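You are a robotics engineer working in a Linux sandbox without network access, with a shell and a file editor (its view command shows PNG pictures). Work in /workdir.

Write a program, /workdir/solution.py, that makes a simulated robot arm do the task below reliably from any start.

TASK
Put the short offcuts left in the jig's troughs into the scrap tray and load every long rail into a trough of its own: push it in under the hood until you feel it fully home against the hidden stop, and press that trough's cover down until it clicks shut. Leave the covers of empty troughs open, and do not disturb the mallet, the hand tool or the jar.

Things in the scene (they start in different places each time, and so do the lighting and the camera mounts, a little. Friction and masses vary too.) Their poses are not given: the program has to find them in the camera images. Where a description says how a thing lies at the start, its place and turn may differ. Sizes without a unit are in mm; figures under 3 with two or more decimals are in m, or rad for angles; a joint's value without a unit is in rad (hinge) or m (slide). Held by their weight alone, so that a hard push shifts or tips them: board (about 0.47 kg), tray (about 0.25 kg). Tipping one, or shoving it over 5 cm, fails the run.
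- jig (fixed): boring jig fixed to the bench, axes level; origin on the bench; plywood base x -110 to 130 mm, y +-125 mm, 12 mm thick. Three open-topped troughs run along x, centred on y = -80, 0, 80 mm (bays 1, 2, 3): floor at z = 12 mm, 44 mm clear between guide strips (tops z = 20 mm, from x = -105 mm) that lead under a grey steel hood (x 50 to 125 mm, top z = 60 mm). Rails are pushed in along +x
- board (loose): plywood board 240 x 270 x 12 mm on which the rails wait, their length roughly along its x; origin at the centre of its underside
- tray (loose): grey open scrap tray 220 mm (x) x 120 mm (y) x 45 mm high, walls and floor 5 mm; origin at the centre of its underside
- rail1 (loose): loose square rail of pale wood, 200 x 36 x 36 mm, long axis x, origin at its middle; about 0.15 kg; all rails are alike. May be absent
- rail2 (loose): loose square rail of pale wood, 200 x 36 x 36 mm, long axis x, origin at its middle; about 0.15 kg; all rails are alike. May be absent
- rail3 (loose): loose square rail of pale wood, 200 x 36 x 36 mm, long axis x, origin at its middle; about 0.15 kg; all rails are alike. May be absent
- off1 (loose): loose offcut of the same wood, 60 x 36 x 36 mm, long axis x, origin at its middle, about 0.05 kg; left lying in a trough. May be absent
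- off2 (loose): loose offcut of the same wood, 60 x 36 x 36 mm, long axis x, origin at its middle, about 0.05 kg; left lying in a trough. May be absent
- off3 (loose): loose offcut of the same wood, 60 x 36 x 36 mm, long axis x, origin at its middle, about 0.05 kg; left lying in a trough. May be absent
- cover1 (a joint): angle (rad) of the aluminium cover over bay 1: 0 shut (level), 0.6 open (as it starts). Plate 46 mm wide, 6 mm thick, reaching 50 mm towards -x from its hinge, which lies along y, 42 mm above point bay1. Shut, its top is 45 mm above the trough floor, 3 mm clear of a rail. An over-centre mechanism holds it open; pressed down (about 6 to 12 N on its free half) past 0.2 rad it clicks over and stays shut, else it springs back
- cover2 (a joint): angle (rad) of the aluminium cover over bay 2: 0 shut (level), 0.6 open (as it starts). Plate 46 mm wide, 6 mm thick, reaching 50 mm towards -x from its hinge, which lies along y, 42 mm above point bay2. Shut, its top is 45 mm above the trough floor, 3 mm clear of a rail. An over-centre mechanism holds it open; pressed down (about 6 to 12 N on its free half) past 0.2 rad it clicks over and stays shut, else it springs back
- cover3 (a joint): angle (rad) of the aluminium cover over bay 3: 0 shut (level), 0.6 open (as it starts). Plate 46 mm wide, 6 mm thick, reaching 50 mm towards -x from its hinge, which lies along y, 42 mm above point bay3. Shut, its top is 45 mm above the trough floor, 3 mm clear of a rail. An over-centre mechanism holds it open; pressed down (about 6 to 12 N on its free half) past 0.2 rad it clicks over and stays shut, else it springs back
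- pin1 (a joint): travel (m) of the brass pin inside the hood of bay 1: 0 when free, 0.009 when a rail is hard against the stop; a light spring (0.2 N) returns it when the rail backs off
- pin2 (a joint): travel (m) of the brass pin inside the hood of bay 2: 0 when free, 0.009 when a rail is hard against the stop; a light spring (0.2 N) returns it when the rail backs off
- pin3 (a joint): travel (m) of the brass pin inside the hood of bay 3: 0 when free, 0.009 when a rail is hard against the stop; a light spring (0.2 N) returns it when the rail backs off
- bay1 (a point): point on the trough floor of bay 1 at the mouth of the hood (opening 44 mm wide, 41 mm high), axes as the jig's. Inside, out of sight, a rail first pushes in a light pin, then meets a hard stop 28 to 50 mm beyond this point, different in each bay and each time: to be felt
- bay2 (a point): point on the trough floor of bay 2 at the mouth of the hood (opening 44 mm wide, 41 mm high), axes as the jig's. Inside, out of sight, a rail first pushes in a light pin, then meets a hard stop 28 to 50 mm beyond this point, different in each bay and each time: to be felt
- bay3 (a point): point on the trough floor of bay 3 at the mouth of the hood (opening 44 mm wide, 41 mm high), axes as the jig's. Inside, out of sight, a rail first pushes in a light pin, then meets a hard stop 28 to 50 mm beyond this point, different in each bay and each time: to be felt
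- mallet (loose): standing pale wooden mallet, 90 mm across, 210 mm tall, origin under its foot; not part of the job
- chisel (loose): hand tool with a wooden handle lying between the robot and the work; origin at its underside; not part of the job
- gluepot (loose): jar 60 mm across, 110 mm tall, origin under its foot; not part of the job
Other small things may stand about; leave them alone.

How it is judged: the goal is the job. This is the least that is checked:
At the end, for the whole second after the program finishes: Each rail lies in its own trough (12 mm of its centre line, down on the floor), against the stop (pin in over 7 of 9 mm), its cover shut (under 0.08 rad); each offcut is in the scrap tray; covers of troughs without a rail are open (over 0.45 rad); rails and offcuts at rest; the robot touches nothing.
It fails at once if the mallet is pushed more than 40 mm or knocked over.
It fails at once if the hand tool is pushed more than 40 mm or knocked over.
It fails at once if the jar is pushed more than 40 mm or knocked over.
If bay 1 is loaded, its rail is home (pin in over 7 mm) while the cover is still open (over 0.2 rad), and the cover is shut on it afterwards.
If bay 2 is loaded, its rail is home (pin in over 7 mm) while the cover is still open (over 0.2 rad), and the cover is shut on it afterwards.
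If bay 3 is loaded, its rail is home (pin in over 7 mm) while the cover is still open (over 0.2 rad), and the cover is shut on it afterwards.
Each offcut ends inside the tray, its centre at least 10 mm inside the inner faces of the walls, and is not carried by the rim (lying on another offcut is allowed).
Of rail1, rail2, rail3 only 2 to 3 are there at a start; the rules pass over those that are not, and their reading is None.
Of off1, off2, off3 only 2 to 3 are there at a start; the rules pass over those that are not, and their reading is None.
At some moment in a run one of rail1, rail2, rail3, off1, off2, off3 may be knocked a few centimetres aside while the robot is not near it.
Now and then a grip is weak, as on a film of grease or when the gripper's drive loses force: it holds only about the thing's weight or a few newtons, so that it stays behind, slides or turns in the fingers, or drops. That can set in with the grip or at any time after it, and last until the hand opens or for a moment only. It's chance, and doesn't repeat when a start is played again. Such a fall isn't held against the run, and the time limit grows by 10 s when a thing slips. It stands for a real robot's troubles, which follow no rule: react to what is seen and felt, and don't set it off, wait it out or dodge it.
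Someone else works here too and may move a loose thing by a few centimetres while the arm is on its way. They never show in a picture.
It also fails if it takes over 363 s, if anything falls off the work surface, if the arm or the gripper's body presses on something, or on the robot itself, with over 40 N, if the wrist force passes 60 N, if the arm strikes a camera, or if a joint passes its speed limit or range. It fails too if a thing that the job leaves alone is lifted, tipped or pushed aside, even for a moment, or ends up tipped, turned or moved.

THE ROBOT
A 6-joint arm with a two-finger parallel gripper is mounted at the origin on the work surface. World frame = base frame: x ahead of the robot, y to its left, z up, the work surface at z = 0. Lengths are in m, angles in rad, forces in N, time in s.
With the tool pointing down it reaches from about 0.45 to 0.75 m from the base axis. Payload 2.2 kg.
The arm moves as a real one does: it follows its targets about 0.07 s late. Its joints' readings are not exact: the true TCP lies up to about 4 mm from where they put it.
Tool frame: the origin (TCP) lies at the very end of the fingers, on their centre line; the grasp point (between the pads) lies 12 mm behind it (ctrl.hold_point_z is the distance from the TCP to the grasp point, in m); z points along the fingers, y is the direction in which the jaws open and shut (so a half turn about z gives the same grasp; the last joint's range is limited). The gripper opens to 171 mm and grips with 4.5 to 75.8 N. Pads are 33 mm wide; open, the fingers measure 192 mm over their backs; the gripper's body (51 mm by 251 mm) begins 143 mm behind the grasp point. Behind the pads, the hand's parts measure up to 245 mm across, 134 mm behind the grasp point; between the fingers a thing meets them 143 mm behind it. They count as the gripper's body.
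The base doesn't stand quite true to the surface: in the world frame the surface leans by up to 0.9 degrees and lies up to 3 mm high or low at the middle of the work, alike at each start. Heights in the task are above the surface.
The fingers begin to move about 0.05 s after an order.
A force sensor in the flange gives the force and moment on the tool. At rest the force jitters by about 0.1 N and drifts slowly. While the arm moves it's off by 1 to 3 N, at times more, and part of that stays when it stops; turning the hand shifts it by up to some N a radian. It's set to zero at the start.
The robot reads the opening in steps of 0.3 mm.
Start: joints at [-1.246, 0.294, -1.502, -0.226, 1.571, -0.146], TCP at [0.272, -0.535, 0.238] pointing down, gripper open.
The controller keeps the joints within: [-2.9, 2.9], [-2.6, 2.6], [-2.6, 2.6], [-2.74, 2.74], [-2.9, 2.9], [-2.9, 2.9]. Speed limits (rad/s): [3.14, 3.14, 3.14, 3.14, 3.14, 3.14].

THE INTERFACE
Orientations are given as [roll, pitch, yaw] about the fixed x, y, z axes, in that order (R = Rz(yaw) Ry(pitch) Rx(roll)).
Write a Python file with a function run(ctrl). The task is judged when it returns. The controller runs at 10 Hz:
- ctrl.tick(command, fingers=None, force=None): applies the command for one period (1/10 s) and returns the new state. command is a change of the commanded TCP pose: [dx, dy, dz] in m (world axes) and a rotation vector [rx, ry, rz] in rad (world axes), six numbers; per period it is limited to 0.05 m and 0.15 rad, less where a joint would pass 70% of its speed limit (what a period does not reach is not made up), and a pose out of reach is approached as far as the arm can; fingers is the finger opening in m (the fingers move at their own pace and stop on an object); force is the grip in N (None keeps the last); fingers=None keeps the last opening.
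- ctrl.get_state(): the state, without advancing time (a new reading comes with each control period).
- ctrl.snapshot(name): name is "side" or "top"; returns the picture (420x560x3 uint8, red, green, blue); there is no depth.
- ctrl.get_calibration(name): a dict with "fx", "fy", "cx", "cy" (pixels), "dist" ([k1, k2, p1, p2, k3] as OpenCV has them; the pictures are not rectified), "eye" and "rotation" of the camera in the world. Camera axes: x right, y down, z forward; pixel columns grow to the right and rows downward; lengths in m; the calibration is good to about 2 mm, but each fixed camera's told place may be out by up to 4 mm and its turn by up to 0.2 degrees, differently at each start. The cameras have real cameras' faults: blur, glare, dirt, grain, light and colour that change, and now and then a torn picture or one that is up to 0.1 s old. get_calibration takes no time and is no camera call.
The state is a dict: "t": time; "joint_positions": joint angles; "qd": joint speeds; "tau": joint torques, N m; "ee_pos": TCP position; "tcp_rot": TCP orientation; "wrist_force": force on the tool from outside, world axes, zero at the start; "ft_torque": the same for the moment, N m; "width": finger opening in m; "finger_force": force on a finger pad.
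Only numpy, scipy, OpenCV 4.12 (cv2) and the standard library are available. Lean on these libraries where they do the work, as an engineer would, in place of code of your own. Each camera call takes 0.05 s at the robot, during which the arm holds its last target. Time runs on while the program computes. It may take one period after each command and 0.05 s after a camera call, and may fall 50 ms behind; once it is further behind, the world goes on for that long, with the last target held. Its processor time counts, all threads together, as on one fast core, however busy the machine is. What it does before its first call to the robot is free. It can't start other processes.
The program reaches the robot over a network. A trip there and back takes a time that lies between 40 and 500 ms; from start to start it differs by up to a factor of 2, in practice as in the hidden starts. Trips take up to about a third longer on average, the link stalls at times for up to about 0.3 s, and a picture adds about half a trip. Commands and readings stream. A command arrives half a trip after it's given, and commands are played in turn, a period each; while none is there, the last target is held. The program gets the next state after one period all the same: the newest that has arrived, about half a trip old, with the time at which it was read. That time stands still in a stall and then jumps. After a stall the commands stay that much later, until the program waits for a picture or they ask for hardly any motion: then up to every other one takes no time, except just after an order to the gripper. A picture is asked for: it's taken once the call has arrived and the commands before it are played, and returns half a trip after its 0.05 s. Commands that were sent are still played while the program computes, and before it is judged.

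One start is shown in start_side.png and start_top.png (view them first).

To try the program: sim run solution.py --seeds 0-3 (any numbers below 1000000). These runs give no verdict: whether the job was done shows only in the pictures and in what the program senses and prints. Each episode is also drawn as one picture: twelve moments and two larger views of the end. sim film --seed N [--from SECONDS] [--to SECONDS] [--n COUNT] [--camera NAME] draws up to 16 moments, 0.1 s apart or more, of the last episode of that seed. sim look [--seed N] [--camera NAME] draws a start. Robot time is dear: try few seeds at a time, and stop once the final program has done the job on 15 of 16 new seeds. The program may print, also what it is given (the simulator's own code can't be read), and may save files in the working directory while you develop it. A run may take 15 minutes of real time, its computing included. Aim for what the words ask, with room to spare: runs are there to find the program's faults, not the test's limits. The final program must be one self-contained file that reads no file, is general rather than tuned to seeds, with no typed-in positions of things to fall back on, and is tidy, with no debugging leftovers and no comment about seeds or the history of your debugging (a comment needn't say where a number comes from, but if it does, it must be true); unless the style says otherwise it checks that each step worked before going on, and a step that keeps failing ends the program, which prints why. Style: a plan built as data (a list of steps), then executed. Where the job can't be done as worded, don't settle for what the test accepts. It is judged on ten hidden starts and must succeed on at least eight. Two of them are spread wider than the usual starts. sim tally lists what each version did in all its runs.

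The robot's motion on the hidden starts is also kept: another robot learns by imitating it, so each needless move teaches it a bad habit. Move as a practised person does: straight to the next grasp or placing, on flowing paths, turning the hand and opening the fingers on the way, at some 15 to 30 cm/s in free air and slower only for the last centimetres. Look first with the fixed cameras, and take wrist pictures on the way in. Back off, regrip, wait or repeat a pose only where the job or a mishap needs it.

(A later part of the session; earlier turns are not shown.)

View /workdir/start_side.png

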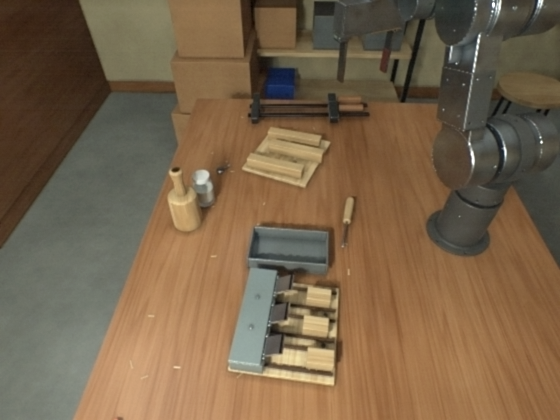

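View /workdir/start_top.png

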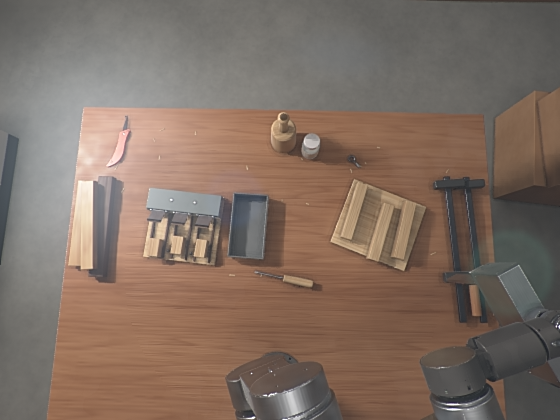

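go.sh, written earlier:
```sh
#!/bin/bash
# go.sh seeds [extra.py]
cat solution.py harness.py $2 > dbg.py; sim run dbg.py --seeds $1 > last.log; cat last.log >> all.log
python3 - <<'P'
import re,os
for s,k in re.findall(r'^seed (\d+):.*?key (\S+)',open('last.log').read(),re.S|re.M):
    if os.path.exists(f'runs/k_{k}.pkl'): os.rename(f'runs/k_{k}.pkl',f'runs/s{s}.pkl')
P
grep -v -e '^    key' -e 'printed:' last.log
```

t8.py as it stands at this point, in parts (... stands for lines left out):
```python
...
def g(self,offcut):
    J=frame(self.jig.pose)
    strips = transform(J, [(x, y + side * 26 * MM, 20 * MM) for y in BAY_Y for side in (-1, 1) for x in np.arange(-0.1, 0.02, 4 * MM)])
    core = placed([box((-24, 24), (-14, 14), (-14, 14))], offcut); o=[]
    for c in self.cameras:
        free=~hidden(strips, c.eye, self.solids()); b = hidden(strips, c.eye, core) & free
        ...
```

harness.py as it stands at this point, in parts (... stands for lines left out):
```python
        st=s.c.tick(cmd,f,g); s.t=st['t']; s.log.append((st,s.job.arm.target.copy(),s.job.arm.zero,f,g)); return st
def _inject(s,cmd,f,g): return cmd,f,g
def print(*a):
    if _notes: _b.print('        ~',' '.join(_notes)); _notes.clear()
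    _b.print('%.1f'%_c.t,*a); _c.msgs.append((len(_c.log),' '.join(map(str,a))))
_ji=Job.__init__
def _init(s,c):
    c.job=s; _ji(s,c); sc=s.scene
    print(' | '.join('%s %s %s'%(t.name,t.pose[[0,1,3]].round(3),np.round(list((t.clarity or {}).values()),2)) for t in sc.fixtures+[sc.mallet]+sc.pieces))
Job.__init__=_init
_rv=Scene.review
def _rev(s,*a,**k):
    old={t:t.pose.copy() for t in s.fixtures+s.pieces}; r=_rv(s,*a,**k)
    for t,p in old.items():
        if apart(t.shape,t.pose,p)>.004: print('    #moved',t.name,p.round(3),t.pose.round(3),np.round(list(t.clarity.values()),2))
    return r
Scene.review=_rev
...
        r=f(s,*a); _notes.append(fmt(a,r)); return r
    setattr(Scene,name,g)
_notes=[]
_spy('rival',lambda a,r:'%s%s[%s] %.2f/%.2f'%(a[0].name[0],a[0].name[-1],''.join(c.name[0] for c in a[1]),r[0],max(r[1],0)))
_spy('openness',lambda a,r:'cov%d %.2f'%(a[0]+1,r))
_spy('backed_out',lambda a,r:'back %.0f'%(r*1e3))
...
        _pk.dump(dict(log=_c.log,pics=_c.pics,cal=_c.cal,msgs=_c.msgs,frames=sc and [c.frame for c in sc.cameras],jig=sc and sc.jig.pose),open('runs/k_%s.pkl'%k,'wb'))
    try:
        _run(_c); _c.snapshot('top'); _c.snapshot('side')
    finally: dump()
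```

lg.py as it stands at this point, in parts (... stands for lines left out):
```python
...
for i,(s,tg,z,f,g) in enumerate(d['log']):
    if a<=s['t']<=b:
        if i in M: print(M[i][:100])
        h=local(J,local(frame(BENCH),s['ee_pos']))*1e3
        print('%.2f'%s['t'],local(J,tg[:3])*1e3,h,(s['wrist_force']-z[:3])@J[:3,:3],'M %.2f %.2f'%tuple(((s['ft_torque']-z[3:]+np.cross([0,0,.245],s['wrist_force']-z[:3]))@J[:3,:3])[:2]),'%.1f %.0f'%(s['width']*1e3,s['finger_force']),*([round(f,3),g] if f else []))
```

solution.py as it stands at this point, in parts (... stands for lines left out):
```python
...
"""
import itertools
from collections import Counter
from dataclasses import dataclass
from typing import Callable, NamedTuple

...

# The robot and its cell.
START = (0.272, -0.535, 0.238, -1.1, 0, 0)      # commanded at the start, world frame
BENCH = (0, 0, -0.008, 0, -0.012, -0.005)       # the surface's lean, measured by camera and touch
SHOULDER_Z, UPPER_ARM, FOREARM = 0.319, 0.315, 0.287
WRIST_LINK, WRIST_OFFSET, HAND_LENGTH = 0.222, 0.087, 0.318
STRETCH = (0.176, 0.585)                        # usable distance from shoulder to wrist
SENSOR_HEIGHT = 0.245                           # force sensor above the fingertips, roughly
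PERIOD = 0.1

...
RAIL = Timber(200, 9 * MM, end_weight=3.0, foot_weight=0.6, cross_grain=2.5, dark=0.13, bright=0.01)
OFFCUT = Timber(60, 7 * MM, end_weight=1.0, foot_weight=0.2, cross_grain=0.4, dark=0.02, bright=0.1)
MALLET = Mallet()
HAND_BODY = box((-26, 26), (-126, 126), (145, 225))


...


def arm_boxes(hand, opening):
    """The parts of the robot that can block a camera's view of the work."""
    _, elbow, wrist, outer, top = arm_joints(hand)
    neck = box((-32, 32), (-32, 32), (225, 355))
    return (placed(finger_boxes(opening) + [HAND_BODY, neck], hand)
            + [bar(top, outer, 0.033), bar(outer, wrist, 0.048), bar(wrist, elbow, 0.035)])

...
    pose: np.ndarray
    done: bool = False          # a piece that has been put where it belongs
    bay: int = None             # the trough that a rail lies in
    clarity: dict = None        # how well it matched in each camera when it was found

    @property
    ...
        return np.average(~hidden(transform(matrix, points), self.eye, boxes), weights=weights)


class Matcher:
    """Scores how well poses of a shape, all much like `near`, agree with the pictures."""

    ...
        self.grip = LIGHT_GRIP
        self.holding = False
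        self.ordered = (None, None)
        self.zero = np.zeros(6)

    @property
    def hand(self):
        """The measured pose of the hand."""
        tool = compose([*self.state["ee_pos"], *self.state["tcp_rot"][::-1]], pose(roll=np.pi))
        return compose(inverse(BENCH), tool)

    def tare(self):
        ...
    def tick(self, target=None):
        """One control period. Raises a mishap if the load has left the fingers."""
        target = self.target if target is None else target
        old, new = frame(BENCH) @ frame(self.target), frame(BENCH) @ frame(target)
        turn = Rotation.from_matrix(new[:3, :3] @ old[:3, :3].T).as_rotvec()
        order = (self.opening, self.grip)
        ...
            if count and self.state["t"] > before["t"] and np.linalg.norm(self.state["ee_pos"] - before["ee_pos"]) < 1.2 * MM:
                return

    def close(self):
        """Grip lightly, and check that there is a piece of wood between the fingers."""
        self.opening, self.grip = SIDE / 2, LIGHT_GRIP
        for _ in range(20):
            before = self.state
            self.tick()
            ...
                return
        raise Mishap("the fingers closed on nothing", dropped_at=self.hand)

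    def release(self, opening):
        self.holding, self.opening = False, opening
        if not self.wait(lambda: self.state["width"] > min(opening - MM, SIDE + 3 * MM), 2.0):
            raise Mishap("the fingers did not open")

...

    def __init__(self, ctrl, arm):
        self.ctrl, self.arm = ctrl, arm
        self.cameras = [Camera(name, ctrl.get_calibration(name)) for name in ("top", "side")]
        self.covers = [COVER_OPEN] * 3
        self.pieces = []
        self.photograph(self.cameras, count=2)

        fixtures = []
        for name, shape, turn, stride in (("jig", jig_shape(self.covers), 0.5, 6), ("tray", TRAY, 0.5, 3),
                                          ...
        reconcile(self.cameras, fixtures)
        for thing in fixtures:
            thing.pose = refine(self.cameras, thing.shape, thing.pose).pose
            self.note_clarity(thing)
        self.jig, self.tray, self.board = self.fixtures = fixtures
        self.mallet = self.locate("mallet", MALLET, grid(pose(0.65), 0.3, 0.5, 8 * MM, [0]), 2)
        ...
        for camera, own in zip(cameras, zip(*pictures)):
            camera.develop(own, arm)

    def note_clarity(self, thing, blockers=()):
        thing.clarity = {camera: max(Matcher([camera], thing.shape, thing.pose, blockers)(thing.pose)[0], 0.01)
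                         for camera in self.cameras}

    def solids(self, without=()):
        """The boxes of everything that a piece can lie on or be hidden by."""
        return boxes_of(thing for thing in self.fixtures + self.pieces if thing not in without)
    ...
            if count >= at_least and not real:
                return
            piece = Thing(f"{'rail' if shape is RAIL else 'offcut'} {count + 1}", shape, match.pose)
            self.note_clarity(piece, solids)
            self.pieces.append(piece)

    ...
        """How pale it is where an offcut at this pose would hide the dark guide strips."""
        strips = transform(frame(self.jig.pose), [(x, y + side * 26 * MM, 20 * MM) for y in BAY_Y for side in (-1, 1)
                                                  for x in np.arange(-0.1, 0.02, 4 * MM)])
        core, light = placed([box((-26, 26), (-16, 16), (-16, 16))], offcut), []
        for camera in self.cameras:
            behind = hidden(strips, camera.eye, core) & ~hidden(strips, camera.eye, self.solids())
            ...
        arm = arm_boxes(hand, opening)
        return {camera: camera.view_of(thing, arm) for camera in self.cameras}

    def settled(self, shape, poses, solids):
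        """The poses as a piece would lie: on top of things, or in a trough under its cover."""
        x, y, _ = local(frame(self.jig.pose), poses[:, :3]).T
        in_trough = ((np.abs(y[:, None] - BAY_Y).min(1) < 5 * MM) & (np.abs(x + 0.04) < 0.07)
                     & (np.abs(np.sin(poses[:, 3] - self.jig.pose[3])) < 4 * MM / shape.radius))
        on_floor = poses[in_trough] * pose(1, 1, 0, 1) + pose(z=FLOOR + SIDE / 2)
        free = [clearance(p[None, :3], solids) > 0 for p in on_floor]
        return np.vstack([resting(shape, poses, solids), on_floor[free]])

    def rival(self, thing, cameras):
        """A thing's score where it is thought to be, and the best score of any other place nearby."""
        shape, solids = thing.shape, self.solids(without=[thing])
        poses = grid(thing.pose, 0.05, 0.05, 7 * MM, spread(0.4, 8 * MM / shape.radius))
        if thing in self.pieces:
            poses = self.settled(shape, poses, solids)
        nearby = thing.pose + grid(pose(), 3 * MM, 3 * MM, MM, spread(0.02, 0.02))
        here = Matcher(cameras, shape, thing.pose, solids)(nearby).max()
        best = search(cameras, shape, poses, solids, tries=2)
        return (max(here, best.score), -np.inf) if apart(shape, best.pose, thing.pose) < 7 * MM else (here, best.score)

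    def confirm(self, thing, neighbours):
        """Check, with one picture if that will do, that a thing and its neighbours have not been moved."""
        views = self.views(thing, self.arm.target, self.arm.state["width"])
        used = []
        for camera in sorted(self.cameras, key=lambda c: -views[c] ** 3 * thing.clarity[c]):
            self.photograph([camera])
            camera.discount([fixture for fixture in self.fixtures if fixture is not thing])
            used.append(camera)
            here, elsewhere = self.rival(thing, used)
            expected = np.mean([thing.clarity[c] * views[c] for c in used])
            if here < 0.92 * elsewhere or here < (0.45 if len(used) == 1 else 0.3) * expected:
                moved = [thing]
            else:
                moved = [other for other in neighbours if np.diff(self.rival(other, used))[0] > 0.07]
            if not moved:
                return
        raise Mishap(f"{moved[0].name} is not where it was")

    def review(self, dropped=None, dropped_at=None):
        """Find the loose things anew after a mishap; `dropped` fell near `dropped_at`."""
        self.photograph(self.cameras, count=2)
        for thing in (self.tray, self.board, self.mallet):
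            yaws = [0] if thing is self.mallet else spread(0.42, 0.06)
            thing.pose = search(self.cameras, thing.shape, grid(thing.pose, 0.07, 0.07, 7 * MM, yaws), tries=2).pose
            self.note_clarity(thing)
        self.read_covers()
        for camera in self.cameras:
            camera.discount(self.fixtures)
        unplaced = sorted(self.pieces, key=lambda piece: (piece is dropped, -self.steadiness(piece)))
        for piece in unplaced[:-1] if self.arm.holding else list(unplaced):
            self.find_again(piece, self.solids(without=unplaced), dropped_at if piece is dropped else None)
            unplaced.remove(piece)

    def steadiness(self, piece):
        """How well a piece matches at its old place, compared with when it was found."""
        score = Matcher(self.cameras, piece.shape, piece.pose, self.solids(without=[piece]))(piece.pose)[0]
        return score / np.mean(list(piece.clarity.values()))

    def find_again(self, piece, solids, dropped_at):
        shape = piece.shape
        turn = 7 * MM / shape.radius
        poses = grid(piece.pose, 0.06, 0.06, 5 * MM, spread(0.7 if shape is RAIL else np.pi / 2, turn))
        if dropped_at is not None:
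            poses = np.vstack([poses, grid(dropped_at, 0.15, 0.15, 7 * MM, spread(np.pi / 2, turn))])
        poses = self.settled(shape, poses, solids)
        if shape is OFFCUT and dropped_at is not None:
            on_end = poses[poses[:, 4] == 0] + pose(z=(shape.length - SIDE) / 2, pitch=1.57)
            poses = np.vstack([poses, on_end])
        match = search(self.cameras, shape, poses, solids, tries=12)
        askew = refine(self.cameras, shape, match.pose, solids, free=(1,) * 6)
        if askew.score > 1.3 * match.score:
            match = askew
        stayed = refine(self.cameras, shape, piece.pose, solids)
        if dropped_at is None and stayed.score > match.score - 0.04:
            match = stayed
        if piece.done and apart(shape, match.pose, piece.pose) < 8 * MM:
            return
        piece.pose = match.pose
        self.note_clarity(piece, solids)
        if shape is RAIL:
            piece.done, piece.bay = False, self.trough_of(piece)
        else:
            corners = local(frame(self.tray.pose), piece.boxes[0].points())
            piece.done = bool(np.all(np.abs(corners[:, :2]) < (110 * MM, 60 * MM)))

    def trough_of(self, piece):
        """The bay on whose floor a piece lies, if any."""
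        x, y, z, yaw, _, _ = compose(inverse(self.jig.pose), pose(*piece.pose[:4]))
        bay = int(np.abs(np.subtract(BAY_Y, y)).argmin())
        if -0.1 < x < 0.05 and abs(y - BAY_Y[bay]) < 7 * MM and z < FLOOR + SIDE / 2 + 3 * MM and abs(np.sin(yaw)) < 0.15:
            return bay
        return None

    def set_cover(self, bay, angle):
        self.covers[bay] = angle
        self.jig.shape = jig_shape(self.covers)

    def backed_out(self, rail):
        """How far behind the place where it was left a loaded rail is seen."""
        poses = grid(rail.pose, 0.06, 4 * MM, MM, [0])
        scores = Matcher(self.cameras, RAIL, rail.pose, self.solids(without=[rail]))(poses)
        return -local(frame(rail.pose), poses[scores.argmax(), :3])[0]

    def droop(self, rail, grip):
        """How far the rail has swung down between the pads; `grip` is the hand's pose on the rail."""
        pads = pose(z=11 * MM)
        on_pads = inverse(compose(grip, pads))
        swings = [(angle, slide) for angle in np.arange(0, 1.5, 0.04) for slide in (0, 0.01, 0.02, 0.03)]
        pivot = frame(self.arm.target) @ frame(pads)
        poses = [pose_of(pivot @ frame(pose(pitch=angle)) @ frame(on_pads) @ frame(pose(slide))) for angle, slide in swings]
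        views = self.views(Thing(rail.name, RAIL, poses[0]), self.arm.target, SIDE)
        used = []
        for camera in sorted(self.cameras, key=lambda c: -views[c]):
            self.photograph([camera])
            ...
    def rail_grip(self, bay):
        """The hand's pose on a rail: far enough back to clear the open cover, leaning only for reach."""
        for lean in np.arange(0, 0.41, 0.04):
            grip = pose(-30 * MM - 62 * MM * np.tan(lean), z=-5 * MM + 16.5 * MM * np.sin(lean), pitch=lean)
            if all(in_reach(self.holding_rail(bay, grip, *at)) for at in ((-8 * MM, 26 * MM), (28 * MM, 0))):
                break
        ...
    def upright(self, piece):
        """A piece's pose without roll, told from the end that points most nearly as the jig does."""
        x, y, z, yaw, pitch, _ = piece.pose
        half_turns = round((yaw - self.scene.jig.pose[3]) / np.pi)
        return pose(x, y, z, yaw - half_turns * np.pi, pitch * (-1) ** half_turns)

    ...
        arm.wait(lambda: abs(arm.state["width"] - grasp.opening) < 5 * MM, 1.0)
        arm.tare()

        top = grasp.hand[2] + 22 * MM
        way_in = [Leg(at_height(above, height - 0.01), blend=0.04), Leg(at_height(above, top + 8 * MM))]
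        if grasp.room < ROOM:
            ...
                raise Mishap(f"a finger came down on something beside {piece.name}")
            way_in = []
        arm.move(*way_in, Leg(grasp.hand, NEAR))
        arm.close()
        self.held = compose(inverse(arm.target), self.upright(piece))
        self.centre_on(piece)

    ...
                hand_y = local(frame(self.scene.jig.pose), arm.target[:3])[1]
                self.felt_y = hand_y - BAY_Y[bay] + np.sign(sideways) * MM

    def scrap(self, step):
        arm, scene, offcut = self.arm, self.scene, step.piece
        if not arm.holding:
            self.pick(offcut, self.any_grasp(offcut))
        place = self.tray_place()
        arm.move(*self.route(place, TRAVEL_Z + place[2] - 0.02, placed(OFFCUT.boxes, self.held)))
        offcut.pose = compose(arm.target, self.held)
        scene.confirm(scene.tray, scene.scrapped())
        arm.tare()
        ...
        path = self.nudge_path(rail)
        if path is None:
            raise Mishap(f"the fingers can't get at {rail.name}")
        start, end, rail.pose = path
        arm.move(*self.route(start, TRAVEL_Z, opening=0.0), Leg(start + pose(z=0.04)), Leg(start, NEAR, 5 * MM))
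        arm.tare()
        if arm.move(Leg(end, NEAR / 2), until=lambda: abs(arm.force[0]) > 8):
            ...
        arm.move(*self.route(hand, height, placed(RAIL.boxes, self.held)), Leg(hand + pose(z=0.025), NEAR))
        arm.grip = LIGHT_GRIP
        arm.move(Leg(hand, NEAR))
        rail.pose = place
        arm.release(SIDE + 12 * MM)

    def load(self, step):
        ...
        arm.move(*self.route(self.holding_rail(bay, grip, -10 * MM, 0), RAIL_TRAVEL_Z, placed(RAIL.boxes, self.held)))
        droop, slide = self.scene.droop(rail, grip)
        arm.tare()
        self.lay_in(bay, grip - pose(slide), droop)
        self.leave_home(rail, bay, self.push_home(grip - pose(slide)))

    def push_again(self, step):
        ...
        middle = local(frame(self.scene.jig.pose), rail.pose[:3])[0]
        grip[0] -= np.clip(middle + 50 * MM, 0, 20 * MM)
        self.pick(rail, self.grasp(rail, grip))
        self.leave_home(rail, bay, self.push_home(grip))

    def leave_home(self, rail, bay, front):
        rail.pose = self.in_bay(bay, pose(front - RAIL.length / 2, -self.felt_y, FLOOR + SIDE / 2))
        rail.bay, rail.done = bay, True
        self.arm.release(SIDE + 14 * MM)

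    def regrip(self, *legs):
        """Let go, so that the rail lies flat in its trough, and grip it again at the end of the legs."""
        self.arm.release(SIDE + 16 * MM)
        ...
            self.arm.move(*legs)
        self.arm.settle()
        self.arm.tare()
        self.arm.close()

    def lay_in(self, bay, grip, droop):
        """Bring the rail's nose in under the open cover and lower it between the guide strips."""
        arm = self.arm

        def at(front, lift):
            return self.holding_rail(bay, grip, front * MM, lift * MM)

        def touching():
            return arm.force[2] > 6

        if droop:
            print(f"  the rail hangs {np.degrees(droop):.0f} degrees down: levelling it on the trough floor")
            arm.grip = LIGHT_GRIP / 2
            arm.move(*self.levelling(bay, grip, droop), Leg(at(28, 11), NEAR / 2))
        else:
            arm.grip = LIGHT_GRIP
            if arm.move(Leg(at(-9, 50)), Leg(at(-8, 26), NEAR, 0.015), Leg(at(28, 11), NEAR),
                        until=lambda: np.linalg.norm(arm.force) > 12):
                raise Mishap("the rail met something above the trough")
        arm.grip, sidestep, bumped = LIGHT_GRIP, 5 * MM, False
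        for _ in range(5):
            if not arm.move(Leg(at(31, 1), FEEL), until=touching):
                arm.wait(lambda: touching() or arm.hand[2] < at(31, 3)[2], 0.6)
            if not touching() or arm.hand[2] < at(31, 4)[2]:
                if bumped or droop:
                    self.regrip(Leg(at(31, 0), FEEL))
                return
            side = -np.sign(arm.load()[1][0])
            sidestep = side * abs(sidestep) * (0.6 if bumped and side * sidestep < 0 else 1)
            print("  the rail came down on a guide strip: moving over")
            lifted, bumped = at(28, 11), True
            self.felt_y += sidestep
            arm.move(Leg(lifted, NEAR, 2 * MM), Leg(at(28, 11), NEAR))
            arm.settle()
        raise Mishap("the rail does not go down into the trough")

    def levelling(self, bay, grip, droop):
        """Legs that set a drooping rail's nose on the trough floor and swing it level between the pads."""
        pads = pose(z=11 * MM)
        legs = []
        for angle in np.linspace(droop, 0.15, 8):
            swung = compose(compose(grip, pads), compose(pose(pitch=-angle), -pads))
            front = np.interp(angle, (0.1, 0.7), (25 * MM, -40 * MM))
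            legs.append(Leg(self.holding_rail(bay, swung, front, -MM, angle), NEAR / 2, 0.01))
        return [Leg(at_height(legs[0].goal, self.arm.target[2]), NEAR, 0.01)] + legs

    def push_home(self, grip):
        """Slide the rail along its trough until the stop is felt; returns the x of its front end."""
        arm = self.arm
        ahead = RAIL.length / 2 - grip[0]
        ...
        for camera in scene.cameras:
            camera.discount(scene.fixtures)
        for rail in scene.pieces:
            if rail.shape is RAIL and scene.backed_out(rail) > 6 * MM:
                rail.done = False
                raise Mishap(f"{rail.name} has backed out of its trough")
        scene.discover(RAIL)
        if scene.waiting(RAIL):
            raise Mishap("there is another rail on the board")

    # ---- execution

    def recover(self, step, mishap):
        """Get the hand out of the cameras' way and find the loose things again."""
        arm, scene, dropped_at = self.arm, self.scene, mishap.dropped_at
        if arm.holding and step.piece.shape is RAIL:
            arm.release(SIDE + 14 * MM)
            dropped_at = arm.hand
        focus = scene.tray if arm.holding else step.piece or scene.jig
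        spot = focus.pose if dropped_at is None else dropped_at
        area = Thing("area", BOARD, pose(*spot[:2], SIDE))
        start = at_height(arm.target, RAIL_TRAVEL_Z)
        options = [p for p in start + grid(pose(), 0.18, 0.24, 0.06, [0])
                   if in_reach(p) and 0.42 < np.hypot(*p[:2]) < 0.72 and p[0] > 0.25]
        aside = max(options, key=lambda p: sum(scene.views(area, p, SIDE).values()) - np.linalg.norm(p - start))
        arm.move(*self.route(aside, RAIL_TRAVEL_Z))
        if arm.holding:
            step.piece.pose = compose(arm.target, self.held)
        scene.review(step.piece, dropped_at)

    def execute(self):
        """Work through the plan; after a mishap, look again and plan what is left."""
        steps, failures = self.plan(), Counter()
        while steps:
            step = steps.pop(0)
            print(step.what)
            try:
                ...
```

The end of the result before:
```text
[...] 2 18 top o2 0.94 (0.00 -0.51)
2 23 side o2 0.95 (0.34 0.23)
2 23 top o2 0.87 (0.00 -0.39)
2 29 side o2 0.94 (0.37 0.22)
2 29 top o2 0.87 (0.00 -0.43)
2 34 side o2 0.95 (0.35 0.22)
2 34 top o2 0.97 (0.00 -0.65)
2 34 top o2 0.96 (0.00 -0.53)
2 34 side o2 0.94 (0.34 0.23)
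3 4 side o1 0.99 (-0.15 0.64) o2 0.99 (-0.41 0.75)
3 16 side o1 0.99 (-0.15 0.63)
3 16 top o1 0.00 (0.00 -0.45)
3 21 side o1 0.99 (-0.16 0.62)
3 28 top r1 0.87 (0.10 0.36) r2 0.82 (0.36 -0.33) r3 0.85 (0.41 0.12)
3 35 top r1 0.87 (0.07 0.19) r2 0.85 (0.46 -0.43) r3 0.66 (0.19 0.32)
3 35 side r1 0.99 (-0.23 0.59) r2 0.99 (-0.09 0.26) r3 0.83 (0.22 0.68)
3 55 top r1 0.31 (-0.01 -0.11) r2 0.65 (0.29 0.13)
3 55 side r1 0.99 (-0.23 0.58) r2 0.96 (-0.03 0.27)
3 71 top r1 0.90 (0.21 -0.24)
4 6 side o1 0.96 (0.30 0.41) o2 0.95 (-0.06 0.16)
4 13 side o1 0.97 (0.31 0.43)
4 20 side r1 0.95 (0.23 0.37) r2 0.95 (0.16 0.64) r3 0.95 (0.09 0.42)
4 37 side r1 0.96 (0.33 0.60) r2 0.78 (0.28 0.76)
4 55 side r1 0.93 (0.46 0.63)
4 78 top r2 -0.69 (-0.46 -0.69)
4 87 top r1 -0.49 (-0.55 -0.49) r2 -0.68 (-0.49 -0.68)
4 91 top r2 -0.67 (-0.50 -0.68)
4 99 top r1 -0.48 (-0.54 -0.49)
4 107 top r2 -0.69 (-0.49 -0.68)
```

```bash
cd /workdir; cat > ed.py <<'E'
s=open('solution.py').read()
def rep(a,b):
    global s
    assert s.count(a)==1,(s.count(a),a); s=s.replace(a,b)
def between(a,b,new):
    global s
    i=s.index(a); j=s.index(b,i); s=s[:i]+new+s[j:]
def all_(a,b):
    global s
    s=s.replace(a,b)
def save(): open('solution.py','w').write(s)
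E
python3 - <<'E'
from ed import *
rep('''-0.005)       # the surface's lean, measured by camera and touch
''','''-0.005)       # the surface's lean, measured by camera and touch
HEIGHT_ERROR = (0.0056, 0.0052, 0.0009)         # the arm reads high by this polynomial in y, measured by touch
''')
between('SENSOR_HEIGHT =','PERIOD =','')
rep("box((-26, 26), (-126, 126), (145, 225))","box((-25.5, 25.5), (-125, 125), (145, 257))\nHOUSING = Shape([box((-25.5, 25.5), (-125, 125), (161, 257))], step=8 * MM)")
rep("(225, 355)","(257, 355)")
rep('''(placed(finger_boxes(opening) + [HAND_BODY, neck], hand)''','''(placed([HAND_BODY, neck] + finger_boxes(opening), hand)''')
rep("block a camera's view of the work.","block a camera's view of the work, the hand's body first.")
between('''        return compose(inverse(BENCH), tool)''','    def tick(','''        hand = compose(inverse(BENCH), tool)
        return hand - pose(z=np.polyval(HEIGHT_ERROR, hand[1]))

    @property
    def force(self):
        """The force on the hand since the last tare, in level axes turned with the hand."""
        return (self.state["wrist_force"] - self.zero) @ frame(pose(yaw=self.target[3]))[:3, :3]

    def tare(self):
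        self.zero = np.array(self.state["wrist_force"])

''')
rep("self.zero = np.zeros(6)","self.zero = np.zeros(3)")
rep("old, new = frame(BENCH) @ frame(self.target), frame(BENCH) @ frame(target)","old, new = (frame(BENCH) @ frame(p + pose(z=np.polyval(HEIGHT_ERROR, p[1]))) for p in (self.target, target))")
rep('''    def close(self):
        """Grip lightly, and check that there is a piece of wood between the fingers."""
        self.opening, self.grip = SIDE / 2, LIGHT_GRIP
''','''    def close(self, meanwhile=None):
        """Grip lightly, and check that there is something between the fingers."""
        self.opening, self.grip = SIDE / 2, LIGHT_GRIP
        if meanwhile:
            self.tick()
            meanwhile()
''')
rep('''    def release(self, opening):
        self.holding, self.opening = False, opening
''','''    def release(self, opening, meanwhile=None):
        self.holding, self.opening = False, opening
        if meanwhile:
            self.tick()
            meanwhile()
''')
between('    clarity: dict','    @property','''    looks: dict = field(default_factory=dict)       # per camera, a surface map that shows it at this pose

    def put(self, p):
        """Take note that the thing has been moved, so that earlier pictures no longer show it."""
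        self.pose, self.looks = p, {}

''')
rep("import dataclass","import dataclass, field")
between('    def note_clarity','    def solids','''    def memorise(self, thing, cameras=None):
        thing.looks = {camera: camera.surface for camera in cameras or self.cameras}

    def sight_hand(self):
        """Shift all that the cameras tell, so that they see the hand where the arm says it is."""
        self.photograph([self.top])
        hand = self.arm.target
        match = refine([self.top], HOUSING, hand, arm_boxes(hand, SIDE)[1:], free=(1, 1, 0, 0, 0, 0))
        if match.score > 0.15:
            self.sightings += 1
            shift = np.clip(hand - match.pose, -5 * MM, 5 * MM) / (self.sightings + 0.3)
            for camera in self.cameras:
                camera.frame = frame(shift) @ camera.frame
            for thing in self.fixtures + self.pieces + [self.mallet]:
                thing.pose = thing.pose + shift

''')
all_("note_clarity(thing)","memorise(thing)"); all_("note_clarity(piece, solids)","memorise(piece)")
rep('''        self.cameras = [Camera(name''','''        self.top, self.side = self.cameras = [Camera(name''')
rep('''        self.pieces = []
''','''        self.pieces = []
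        self.sightings = 0
''')
between('    def settled(','    def trough_of','''    def settled(self, shape, poses, solids):
        """The poses as a piece would lie: on top of things, or, along the troughs, under the covers and hood."""
        x, y, _ = local(frame(self.jig.pose), poses[:, :3]).T
        along = (np.abs(y) < 0.11) & (np.abs(x + 0.04) < 0.07) & (np.abs(np.sin(poses[:, 3] - self.jig.pose[3])) < 0.2)
        low = [b for b in solids if b.top < FLOOR + SIDE + 5 * MM]
        return np.vstack([resting(shape, poses, solids), resting(shape, poses[along], low)])

    def likeness(self, thing, camera):
        """Correlation of a thing's sides and ends with how they looked before; NaN if too little is in sight."""
        if camera not in thing.looks:
            return np.nan
        matrix = frame([thing.pose])
        points, along, _ = thing.shape.edges(local(matrix[0], camera.eye))
        now, before = (camera.sample(layer, matrix, points, along)[0] for layer in (camera.surface, thing.looks[camera]))
        return np.min([correlation(now[:, part], before[:, part]) for part in (along[:, 0] != 0, along[:, 0] == 0)])

    def unmoved(self, thing, cameras):
        values = np.array([self.likeness(thing, camera) for camera in cameras])
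        return np.any(values > 0.8)

    def advantage(self, thing, cameras):
        """How much better a thing matches at some other place nearby than where it is thought to be."""
        shape, solids = thing.shape, self.solids(without=[thing])
        poses = grid(thing.pose, 0.05, 0.05, 7 * MM, spread(0.4, 8 * MM / shape.radius)) + pose(0, 0, 0, 0, *thing.pose[4:])
        nearby = thing.pose + grid(pose(), 3 * MM, 3 * MM, MM, spread(0.02, 0.02))
        best = search(cameras, shape, poses, solids, tries=2)
        if apart(shape, best.pose, thing.pose) < 7 * MM:
            return 0.0
        return best.score - Matcher(cameras, shape, thing.pose, solids)(nearby).max()

    def confirm(self, thing, neighbours):
        """Check, with one picture if that will do, that a thing and its neighbours have not been moved."""
        views = self.views(thing, self.arm.target, self.arm.state["width"])
        views[self.side] += 0.1
        used, doubtful = [], [thing] + neighbours
        for camera in sorted(self.cameras, key=views.get, reverse=True):
            self.photograph([camera])
            used.append(camera)
            doubtful = [other for other in doubtful if not self.unmoved(other, [camera])]
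            if doubtful:
                camera.discount([fixture for fixture in self.fixtures if fixture not in doubtful])
            moved = [other for other in doubtful if self.advantage(other, used) > (0.02 if other is thing else 0.06)]
            if not moved and not (thing.looks and thing in doubtful):
                return
        if moved:
            raise Mishap(f"{moved[0].name} is not where it was")

    def review(self, handled, dropped_at, scatter):
        """Find the loose things anew after a mishap with the piece `handled`; says whether all were found."""
        self.photograph(self.cameras)
        for thing in (self.tray, self.board, self.mallet):
            if not self.unmoved(thing, self.cameras):
                yaws = [0] if thing is self.mallet else spread(0.42, 0.06)
                thing.pose = search(self.cameras, thing.shape, grid(thing.pose, 0.07, 0.07, 7 * MM, yaws), tries=2).pose
                self.memorise(thing)
        self.read_covers()
        for camera in self.cameras:
            camera.discount(self.fixtures)
        unplaced = [piece for piece in self.pieces if not (piece.done and piece.shape is RAIL)
                    and not self.unmoved(piece, self.cameras)
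                    and (piece is handled or max(self.views(piece, self.arm.target, SIDE).values()) > 0.7)]
        unplaced.sort(key=lambda p: (p is handled, -Matcher(self.cameras, p.shape, p.pose)(p.pose)[0]))
        found = True
        for i, piece in enumerate(unplaced):
            if piece is not handled or not self.arm.holding:
                solids = self.solids(without=unplaced[i:])
                found &= self.find_again(piece, solids, dropped_at if piece is handled else None, scatter)
        return found

    def find_again(self, piece, solids, dropped_at, scatter):
        """Look for a piece near its old place, and within `scatter` of where it was dropped."""
        shape = piece.shape
        turn = 7 * MM / shape.radius
        poses = grid(piece.pose, 0.06, 0.06, 5 * MM, spread(0.7 if shape is RAIL else np.pi / 2, turn))
        if dropped_at is not None:
            poses = np.vstack([poses, grid(dropped_at, scatter, scatter, 7 * MM, spread(np.pi / 2, turn))])
        if piece.done:
            poses = grid(self.tray.pose, 0.09, 0.04, 5 * MM, spread(np.pi / 2, turn))
        poses = self.settled(shape, poses, solids)
        if shape is OFFCUT and dropped_at is not None:
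            on_end = poses[poses[:, 4] == 0] + pose(z=(shape.length - SIDE) / 2, pitch=1.57)
            poses = np.vstack([poses, on_end])
        match = search(self.cameras, shape, poses, solids, tries=12)
        askew = refine(self.cameras, shape, match.pose, solids, free=(1,) * 6)
        if askew.score > 1.3 * match.score:
            match = askew
        if match.score < 0.12:
            return piece.done
        piece.pose = match.pose
        self.memorise(piece)
        if shape is RAIL:
            piece.bay = self.trough_of(piece)
        elif not piece.done:
            corners = local(frame(self.tray.pose), piece.boxes[0].points())
            piece.done = bool(np.all(np.abs(corners[:, :2]) < (110 * MM, 60 * MM)))
        return True

''')
between('    def backed_out','    def droop','''    def backed_out(self, rail):
        """How far a loaded rail has slid back since it was let go, judged by its rear end in the side view."""
        camera, slides = self.side, np.arange(-2, 60) * MM
        poses = np.array([compose(rail.pose, pose(-slide)) for slide in slides])
        patch = np.array([(x, y, 18) for x in range(-106, -90, 2) for y in range(-12, 13, 4)]) * MM
        now = camera.sample(camera.surface, frame(poses), patch, patch)[0]
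        before = camera.sample(rail.looks[camera], frame([rail.pose]), patch, patch)[0]
        scores, play, margin = correlation(now, before), 2 * MM, 0.1
        if np.isnan(scores[:5]).any():
            scores = Matcher(self.cameras, RAIL, rail.pose, self.solids(without=[rail]))(poses)
            play, margin = 10 * MM, 0.07
        clear = np.nanmax(scores) > scores[slides <= play].max() + margin
        return slides[np.nanargmax(scores)] if clear else 0.0

''')
rep('''            if rail.shape is RAIL and scene.backed_out(rail) > 6 * MM:
                rail.done = False
                raise Mishap(f"{rail.name} has backed out of its trough")
''','''            slide = scene.backed_out(rail) if rail.shape is RAIL else 0
            if slide:
                rail.pose, rail.done = compose(rail.pose, pose(-slide)), False
                scene.memorise(rail)
                raise Mishap(f"{rail.name} has slid {slide / MM:.0f} mm back from its stop")
''')
rep('''class Matcher:''','''def correlation(now, before):
    """Row by row, how alike the edges in two sets of surface samples are; NaN where the arm hides most."""
    shared = (now[..., 2:3] > 0) & (before[..., 2:3] > 0)
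    a, b = now[..., :2] * shared, before[..., :2] * shared
    result = (a * b).sum((1, 2)) / np.sqrt((a * a).sum((1, 2)) * (b * b).sum((1, 2)) + 1e-9)
    return np.where(shared.mean((1, 2)) > 0.4, result, np.nan)


class Matcher:''')
rep("z=-5 * MM + 16.5 * MM * np.sin(lean)","z=-2 * MM + 12 * MM * np.sin(lean)")
rep("top = grasp.hand[2] + 22 * MM","top = grasp.hand[2] + 21 * MM")
rep('''        half_turns = round(''','''        if self.scene.trough_of(piece) is not None:
            return pose(x, y, z, self.scene.jig.pose[3])
        half_turns = round(''')
between('''        arm.close()
        self.held =''','    def scrap(','''        arm.close(meanwhile=scene.sight_hand if piece.shape is OFFCUT and not self.felt_y else None)
        self.held = compose(inverse(arm.target), self.upright(piece)) * pose(1, 0, 1, pitch=1)
        self.give_way(piece)

    def give_way(self, piece):
        """If closing has jammed the piece against something, move with it; in a trough, learn from it."""
        arm, bay = self.arm, self.scene.trough_of(piece)
        if abs(arm.force[1]) > 3.5:
            arm.settle()
        if abs(arm.force[1]) > 3.5:
            dragged = local(frame(arm.target), arm.hand[:3])[1]
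            arm.move(Leg(compose(arm.target, pose(y=dragged + np.sign(arm.force[1]) * 3.5 * MM)), NEAR))
            if bay is not None:
                self.felt_y = local(frame(self.scene.jig.pose), arm.target[:3])[1] - BAY_Y[bay]

''')
rep("        offcut.pose = compose(arm.target, self.held)","        offcut.put(compose(arm.target, self.held))")
rep("        start, end, rail.pose = path\n","        start, end, after = path\n        rail.put(after)\n")
rep("        rail.pose = place\n","        rail.put(place)\n")
rep('''        rail.bay, rail.done = bay, True
        self.arm.release(SIDE + 14 * MM)
''','''        rail.bay, rail.done = bay, True
        self.arm.release(SIDE + 14 * MM, meanwhile=lambda: self.scene.photograph([self.scene.side]))
        self.scene.memorise(rail, [self.scene.side])
''')
between('    def lay_in','    def levelling','''    def lay_in(self, bay, grip, droop):
        """Bring the rail's nose in under the open cover and lower it between the guide strips."""
        arm = self.arm

        def at(front, lift):
            return self.holding_rail(bay, grip, front * MM, lift * MM)

        if droop:
            print(f"  the rail hangs {np.degrees(droop):.0f} degrees down: levelling it on the trough floor")
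            arm.grip = LIGHT_GRIP / 2
            legs = self.levelling(bay, grip, droop) + [Leg(at(28, 11), NEAR / 2, 3 * MM)]
        else:
            arm.grip = LIGHT_GRIP
            legs = [Leg(at(-9, 50)), Leg(at(-8, 26), NEAR, 0.015), Leg(at(28, 11), NEAR, 3 * MM)]
        if arm.move(*legs, Leg(at(30, 4), FEEL), until=lambda: arm.hand[2] > at(28, 14)[2] and np.linalg.norm(arm.force) > 14):
            raise Mishap("the rail met something above the trough")
        arm.grip = LIGHT_GRIP
        arm.wait(lambda: arm.hand[2] < at(30, 5)[2], 0.5)
        caught = arm.force[2] > 6
        if caught:
            print("  the rail came down on a guide strip: feeling for the trough")
            self.feel_for_trough(bay)
        if caught or droop:
            self.regrip(Leg(at(30, 0), FEEL))
        return at(38, 0.7)

    def feel_for_trough(self, bay):
        """Slide the rail sideways until it sinks off a guide strip or meets one's side, and centre it from there."""
        arm, start = self.arm, self.arm.target
        axes = frame(self.scene.jig.pose)
        on_strip = arm.force[2] > 6

        def sunk():
            return on_strip and arm.force[2] < 3.5

        def blocked():
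            return -way * arm.force[1] > 6 + 0.7 * abs(arm.force[2])

        for reach in (7 * MM, -9 * MM, 12 * MM):
            way = np.sign(reach)
            if arm.move(Leg(compose(start, pose(y=reach)), FEEL / 2), until=lambda: sunk() or blocked()):
                centre = local(axes, arm.hand[:3])[1] + way * (-4 * MM if blocked() else 3 * MM)
                self.felt_y = centre - BAY_Y[bay]
                arm.move(Leg(compose(start, pose(y=centre - local(axes, start[:3])[1])), FEEL))
                return
        raise Mishap("the trough is not to be felt")

''')
rep('''lower it between the guide strips."""''','''lower it between the guide strips.

        Returns the hand's pose from which the push along the floor begins.
        """''')
rep('''        self.lay_in(bay, grip - pose(slide), droop)
        self.leave_home(rail, bay, self.push_home(grip - pose(slide)))''','''        grip = grip - pose(slide)
        self.leave_home(rail, bay, self.push_home(bay, grip, self.lay_in(bay, grip, droop)))''')
rep("self.push_home(grip))","self.push_home(bay, grip, self.arm.target))")
between('    def push_home','    def shut','''    def push_home(self, bay, grip, start):
        """From `start`, slide the rail along its trough until the stop is felt; returns the x of its front end."""
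        arm, axes = self.arm, frame(self.scene.jig.pose)
        ahead = RAIL.length / 2 - grip[0]
        limit = PUSH_LIMIT - 62 * MM * np.tan(grip[4])

        def x_of(p):
            return local(axes, p[:3])[0]

        def shifted(p, x=0.0, y=0.0, z=0.0):
            return p + pose(*axes[:3, :3] @ (x, y, z))

        def slid(p, x):
            return shifted(p, x - x_of(p))

        regrips = 0
        for _ in range(15):
            free_run = np.clip(70 * MM - ahead, x_of(start), limit)
            arm.move(Leg(start, 0.04, 3 * MM), Leg(slid(start, free_run), 0.06, MM), Leg(slid(start, limit), FEEL),
                     until=lambda: np.any(np.abs(arm.force) > (8, 8, 14)))
            front = x_of(arm.hand) + ahead
            arm.settle()
            back, sideways, up = arm.force * (-1, 1, 1)
            stopped = back > max(7, 0.55 * (abs(sideways) + abs(up)))
            if stopped and front > 66 * MM:
                return front
            if stopped:
                print("  the rail caught at the mouth of the hood: centring it")
                arm.move(Leg(shifted(arm.target, -22 * MM), NEAR))
                arm.settle()
                self.feel_for_trough(bay)
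                self.regrip()
                regrips += 1
            elif max(abs(sideways), abs(up)) > 5:
                give = np.sign([sideways, up]) * (np.abs([sideways, up]) > 5) * (2.5 * MM, 1.5 * MM)
                self.felt_y += give[0]
                arm.move(Leg(shifted(arm.target, 0, *give), FEEL))
                arm.settle()
            elif x_of(arm.target) > limit - MM:
                print("  no stop felt: gripping the rail again further back")
                self.regrip(Leg(shifted(arm.target, -50 * MM), NEAR))
                ahead += 50 * MM
                regrips += 1
            if regrips > 3:
                break
            start = arm.target
        raise Mishap("the rail does not go home against its stop")

''')
between('    def recover','    def execute','''    def recover(self, step, mishap):
        """Get the hand out of the cameras' way, if it is in it, and find the loose things again."""
        arm, scene, piece = self.arm, self.scene, step.piece
        if arm.holding and piece.shape is RAIL:
            piece.put(compose(arm.hand, self.held))
            arm.release(SIDE + 14 * MM)
        focus = scene.tray if arm.holding else piece or scene.jig
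        spot = focus.pose if mishap.dropped_at is None else mishap.dropped_at
        area = Thing("area", TRAY, pose(*spot[:2], 0, focus.pose[3]))
        for reluctance, scatter in ((2.0, 0.15), (0.1, 0.3)):
            start = at_height(arm.target, max(arm.target[2], TRAVEL_Z))
            options = [p for p in start + grid(pose(), 0.18, 0.3, 0.06, [0])
                       if in_reach(p) and 0.42 < np.hypot(*p[:2]) and 0.25 < p[0] < 0.65] + [start]
            aside = max(options, key=lambda p: sum(scene.views(area, p, SIDE).values()) - reluctance * np.linalg.norm(p - start))
            arm.move(*self.route(aside, start[2]))
            if arm.holding:
                piece.put(compose(arm.target, self.held))
            if scene.review(piece, mishap.dropped_at, scatter):
                return
            area.shape = BOARD
        raise Mishap(f"{mishap}, and now a piece is not to be found")

''')
rep("> -0.2)","> 0.1)"); rep("box((-26, 26), (-16, 16), (-16, 16))","box((-24, 24), (-14, 14), (-14, 14))")
save()
h=open('harness.py').read()
h=h.replace("'%s %s %s'%(t.name,t.pose[[0,1,3]].round(3),np.round(list((t.clarity or {}).values()),2)) for t in sc.fixtures+[sc.mallet]+sc.pieces","'%s %s'%(t.name,t.pose[[0,1,3]].round(2)) for t in sc.fixtures+[sc.mallet]").replace("np.round(list(t.clarity.values()),2)","[Matcher([c],t.shape,t.pose)(t.pose).round(2) for c in s.cameras]").replace("a[0][4]","a[1][4]")
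h=h.replace("""_spy('rival',lambda a,r:'%s%s[%s] %.2f/%.2f'%(a[0].name[0],a[0].name[-1],''.join(c.name[0] for c in a[1]),r[0],max(r[1],0)))""","""_spy('advantage',lambda a,r:'ADV %s%s[%s] %.2f'%(a[0].name[0],a[0].name[-1],''.join(c.name[0] for c in a[1]),r) if r else '')
_spy('likeness',lambda a,r:'%s%s%s %.2f'%(a[0].name[0],a[0].name[-1],a[1].name[0],r) if r<.85 else '')
_sh=Scene.sight_hand
def _s(s):
    p=s.jig.pose; _sh(s); _notes.append('hand %s'%((s.jig.pose-p)[:2]*1e3).round(1))
Scene.sight_hand=_s""")
h=h.replace("""    if _notes: _b.print('        ~',' '.join(_notes)); _notes.clear()
    _b.print('%.1f'%_c.t,*a);""","""    n=' '.join(filter(None,_notes)); _notes.clear()
    _b.print(('  ~ '+n if n else '')+'\\n%.1f'%_c.t,*a,end='');""").replace("finally: dump()","finally: dump(); _b.print()")
open('harness.py','w').write(h)
l=open('lg.py').read(); i=l.index("'M %"); j=l.index("'%.1f %.0f"); l=l[:i]+l[j:]
l=l.replace("s['ee_pos']))*1e3","s['ee_pos']))*1e3; h[2]-=1e3*np.polyval(HEIGHT_ERROR,s['ee_pos'][1])"); open('lg.py','w').write(l)
E
./go.sh 0,2,3,4
```

```text
seed 0: ran (117.05 s, 2.58 s of it while the program computed)
  peaks (forces smoothed over 0.04 s; joint_speed as a share of its limit): {'wrist_N': 22.64, 'joint_speed': 0.5}; upsets: ['rail2 knocked at 51.0 s']
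      ~ strip 0.87 strip 0.73 strip -1.00
    0.0 jig [ 0.57  0.27 -0.14] | tray [ 0.68 -0.    0.07] | board [ 0.47 -0.2   0.44] | mallet [ 0.8   0.15 -0.26]
    0.0 put offcut 2 in the tray  ~ hand [0. 0.]
    11.0 put offcut 1 in the tray  ~ hand [0. 0.]
    18.5 load rail 2 into bay 1  ~ r3s 0.84
    29.5     #home 82 [-15.3  -4.4  11.5] felt_y 0.0 lean 0.00
    29.6 shut cover 1
    32.8 load rail 3 into bay 2
    45.5     #home 102 [-12.5  -4.   12.5] felt_y 0.0 lean 0.00
    45.6 shut cover 2
    48.6 load rail 1 into bay 3
    58.4   the rail met something above the trough: looking again  ~ cov1 -0.31 cov2 -0.35 cov3 0.39
    59.8     #moved offcut 1 [ 0.707 -0.003  0.023  0.072  0.     0.   ] [ 0.627 -0.004  0.023  0.081  0.     0.   ] [array([0.57], dtype=float32), array([0.3], dtype=float32)]
    59.8     #moved offcut 2 [ 0.628 -0.009  0.023  0.072  0.     0.   ] [0.706 0.002 0.023 0.081 0.    0.   ] [array([0.58], dtype=float32), array([0.29], dtype=float32)]
    59.8     #moved rail 1 [ 0.502  0.365  0.048 -0.143 -0.005  0.006] [ 0.431  0.367  0.033 -0.188 -0.159  0.   ] [array([-0.01], dtype=float32), array([0.43], dtype=float32)]
    59.8 load rail 1 into bay 3
    67.3   the rail came down on a guide strip: feeling for the trough
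    71.4   the rail caught at the mouth of the hood: centring it
    75.8   the trough is not to be felt: looking again  ~ cov1 -0.31 cov2 -0.35 cov3 0.24
    77.5     #moved rail 1 [ 0.529  0.369  0.031 -0.143  0.     0.   ] [ 0.476  0.373  0.033 -0.141 -0.282 -0.111] [array([0.03], dtype=float32), array([0.51], dtype=float32)]
    77.5 load rail 1 into bay 3
    85.0   the rail caught at the mouth of the hood: centring it
    89.7   the trough is not to be felt: looking again  ~ cov1 -0.31 cov2 -0.35 cov3 0.22
    91.3     #moved rail 1 [ 0.492  0.374  0.034 -0.143  0.     0.   ] [ 0.477  0.381  0.048 -0.121 -0.314 -0.097] [array([0.46], dtype=float32), array([0.53], dtype=float32)]
    91.3 load rail 1 into bay 3
    98.9   the rail came down on a guide strip: feeling for the trough
    102.7   the trough is not to be felt: looking again  ~ cov1 -0.31 cov2 -0.36 cov3 0.34
    104.2     #moved rail 1 [ 0.512  0.371  0.035 -0.145 -0.001 -0.001] [ 0.495  0.383  0.038 -0.032  0.     0.   ] [array([0.44], dtype=float32), array([0.04], dtype=float32)]
    104.2 load rail 1 into bay 3
    111.3   the rail came down on a guide strip: feeling for the trough
    115.1 stopped: could not load rail 1 into bay 3 in 5 attempts: the trough is not to be felt
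seed 2: ran (55.47 s, 1.62 s of it while the program computed)
  peaks (forces smoothed over 0.04 s; joint_speed as a share of its limit): {'wrist_N': 22.55, 'joint_speed': 0.38}; upsets: ['tray was moved 19 mm at 4.8 s']
      ~ strip 0.82 strip 0.97 strip -1.64
    0.0 jig [ 0.51  0.29 -0.13] | tray [ 0.51  0.03 -0.01] | board [ 0.55 -0.21 -0.17] | mallet [0.76 0.03 0.17]
    0.0 put offcut 2 in the tray  ~ hand [0. 0.] tys 0.23 ADV ty[s] 0.24 tyt 0.07 ADV ty[st] 0.19
    9.5   tray is not where it was: looking again  ~ tyt 0.17 tys 0.22 cov1 0.31 cov2 0.28 cov3 0.48
    11.3     #moved tray [ 0.514  0.029  0.    -0.014  0.     0.   ] [ 0.531  0.021  0.    -0.02   0.     0.   ] [array([0.1], dtype=float32), array([0.12], dtype=float32)]
    11.3 put offcut 2 in the tray
    14.9 put offcut 1 in the tray
    22.7 load rail 2 into bay 1
    34.2     #home 98 [-13.8  -2.6   9.1] felt_y -4.4 lean 0.00
    34.3 shut cover 1
    37.3 load rail 1 into bay 2
    49.6     #home 93 [-14.1  -4.5  11.9] felt_y -4.4 lean 0.00
    49.7 shut cover 2
    52.7 look the work over  ~ cov1 -0.06 cov2 -0.16 cov3 0.42 back 0 back 0
    52.7 done
seed 3: ran (70.61 s, 1.52 s of it while the program computed)
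  peaks (forces smoothed over 0.04 s; joint_speed as a share of its limit): {'wrist_N': 23.52, 'joint_speed': 0.41}; upsets: ['tray was moved 25 mm at 5.6 s', 'off2 knocked at 38.5 s']
      ~ strip 1.00 strip 1.00 strip -0.68
    0.0 jig [ 0.53 -0.15  0.03] | tray [ 0.52  0.08 -0.02] | board [0.48 0.35 0.15] | mallet [ 0.79  0.02 -0.14]
    0.0 put offcut 2 in the tray  ~ hand [0. 0.] tys 0.19 ADV ty[s] 0.36 tyt -0.46 ADV ty[st] 0.31
    8.4   tray is not where it was: looking again  ~ tyt 0.08 tys 0.30 cov1 0.23 cov2 0.23 cov3 0.26
    9.6     #moved tray [ 0.516  0.08   0.    -0.018  0.     0.   ] [ 0.503  0.101  0.    -0.011  0.     0.   ] [array([0.09], dtype=float32), array([0.1], dtype=float32)]
    9.6 put offcut 2 in the tray
    12.3 put offcut 1 in the tray
    19.4 load rail 3 into bay 3
    27.2   the rail came down on a guide strip: feeling for the trough
    35.2     #home 91 [-14.6   0.8  -0.5] felt_y 0.4 lean 0.00
    35.3 shut cover 3
    38.4 load rail 2 into bay 2
    49.8     #home 96 [-16.2   3.6  12. ] felt_y 0.4 lean 0.00
    49.9 shut cover 2
    52.7 load rail 1 into bay 1
    65.1     #home 91 [-17.5   6.4  13.4] felt_y 0.4 lean 0.00
    65.2 shut cover 1
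    68.1 look the work over  ~ cov1 -0.15 cov2 -0.27 cov3 -0.17 back 0 back 0 back 0
    68.1 done
seed 4: ran (65.32 s, 1.19 s of it while the program computed)
  peaks (forces smoothed over 0.04 s; joint_speed as a share of its limit): {'wrist_N': 22.72, 'joint_speed': 0.41}
      ~ strip -1.00 strip -1.00 strip -0.99
    0.0 jig [ 0.49  0.27 -0.12] | tray [ 0.52 -0.03 -0.01] | board [ 0.43 -0.29 -0.45] | mallet [ 0.75  0.05 -0.08]
    0.0 put offcut 2 in the tray  ~ hand [ 2.1 -2.3]
    11.1 put offcut 1 in the tray  ~ hand [0. 0.] ADV o2[s] 0.03
    18.8 load rail 3 into bay 1
    29.3     #home 97 [-14.5  -4.2  12.2] felt_y 0.0 lean 0.00
    29.4 shut cover 1
    32.2 load rail 2 into bay 2  ~ r2s 0.78
    44.5     #home 99 [-14.   -4.9  12. ] felt_y 0.0 lean 0.00
    44.6 shut cover 2
    47.5 load rail 1 into bay 3
    60.0     #home 92 [-15.1  -5.6  12.5] felt_y 0.0 lean 0.00
    60.1 shut cover 3
    63.0 look the work over  ~ cov1 -0.06 cov2 -0.04 cov3 -0.12 back 0 back 0 back 0
    63.0 done
seed 0 drawn, picture: /workdir/pics/film_40_0.png
seed 2 drawn, picture: /workdir/pics/film_40_2.png
seed 3 drawn, picture: /workdir/pics/film_40_3.png
seed 4 drawn, picture: /workdir/pics/film_40_4.png
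4 run
```

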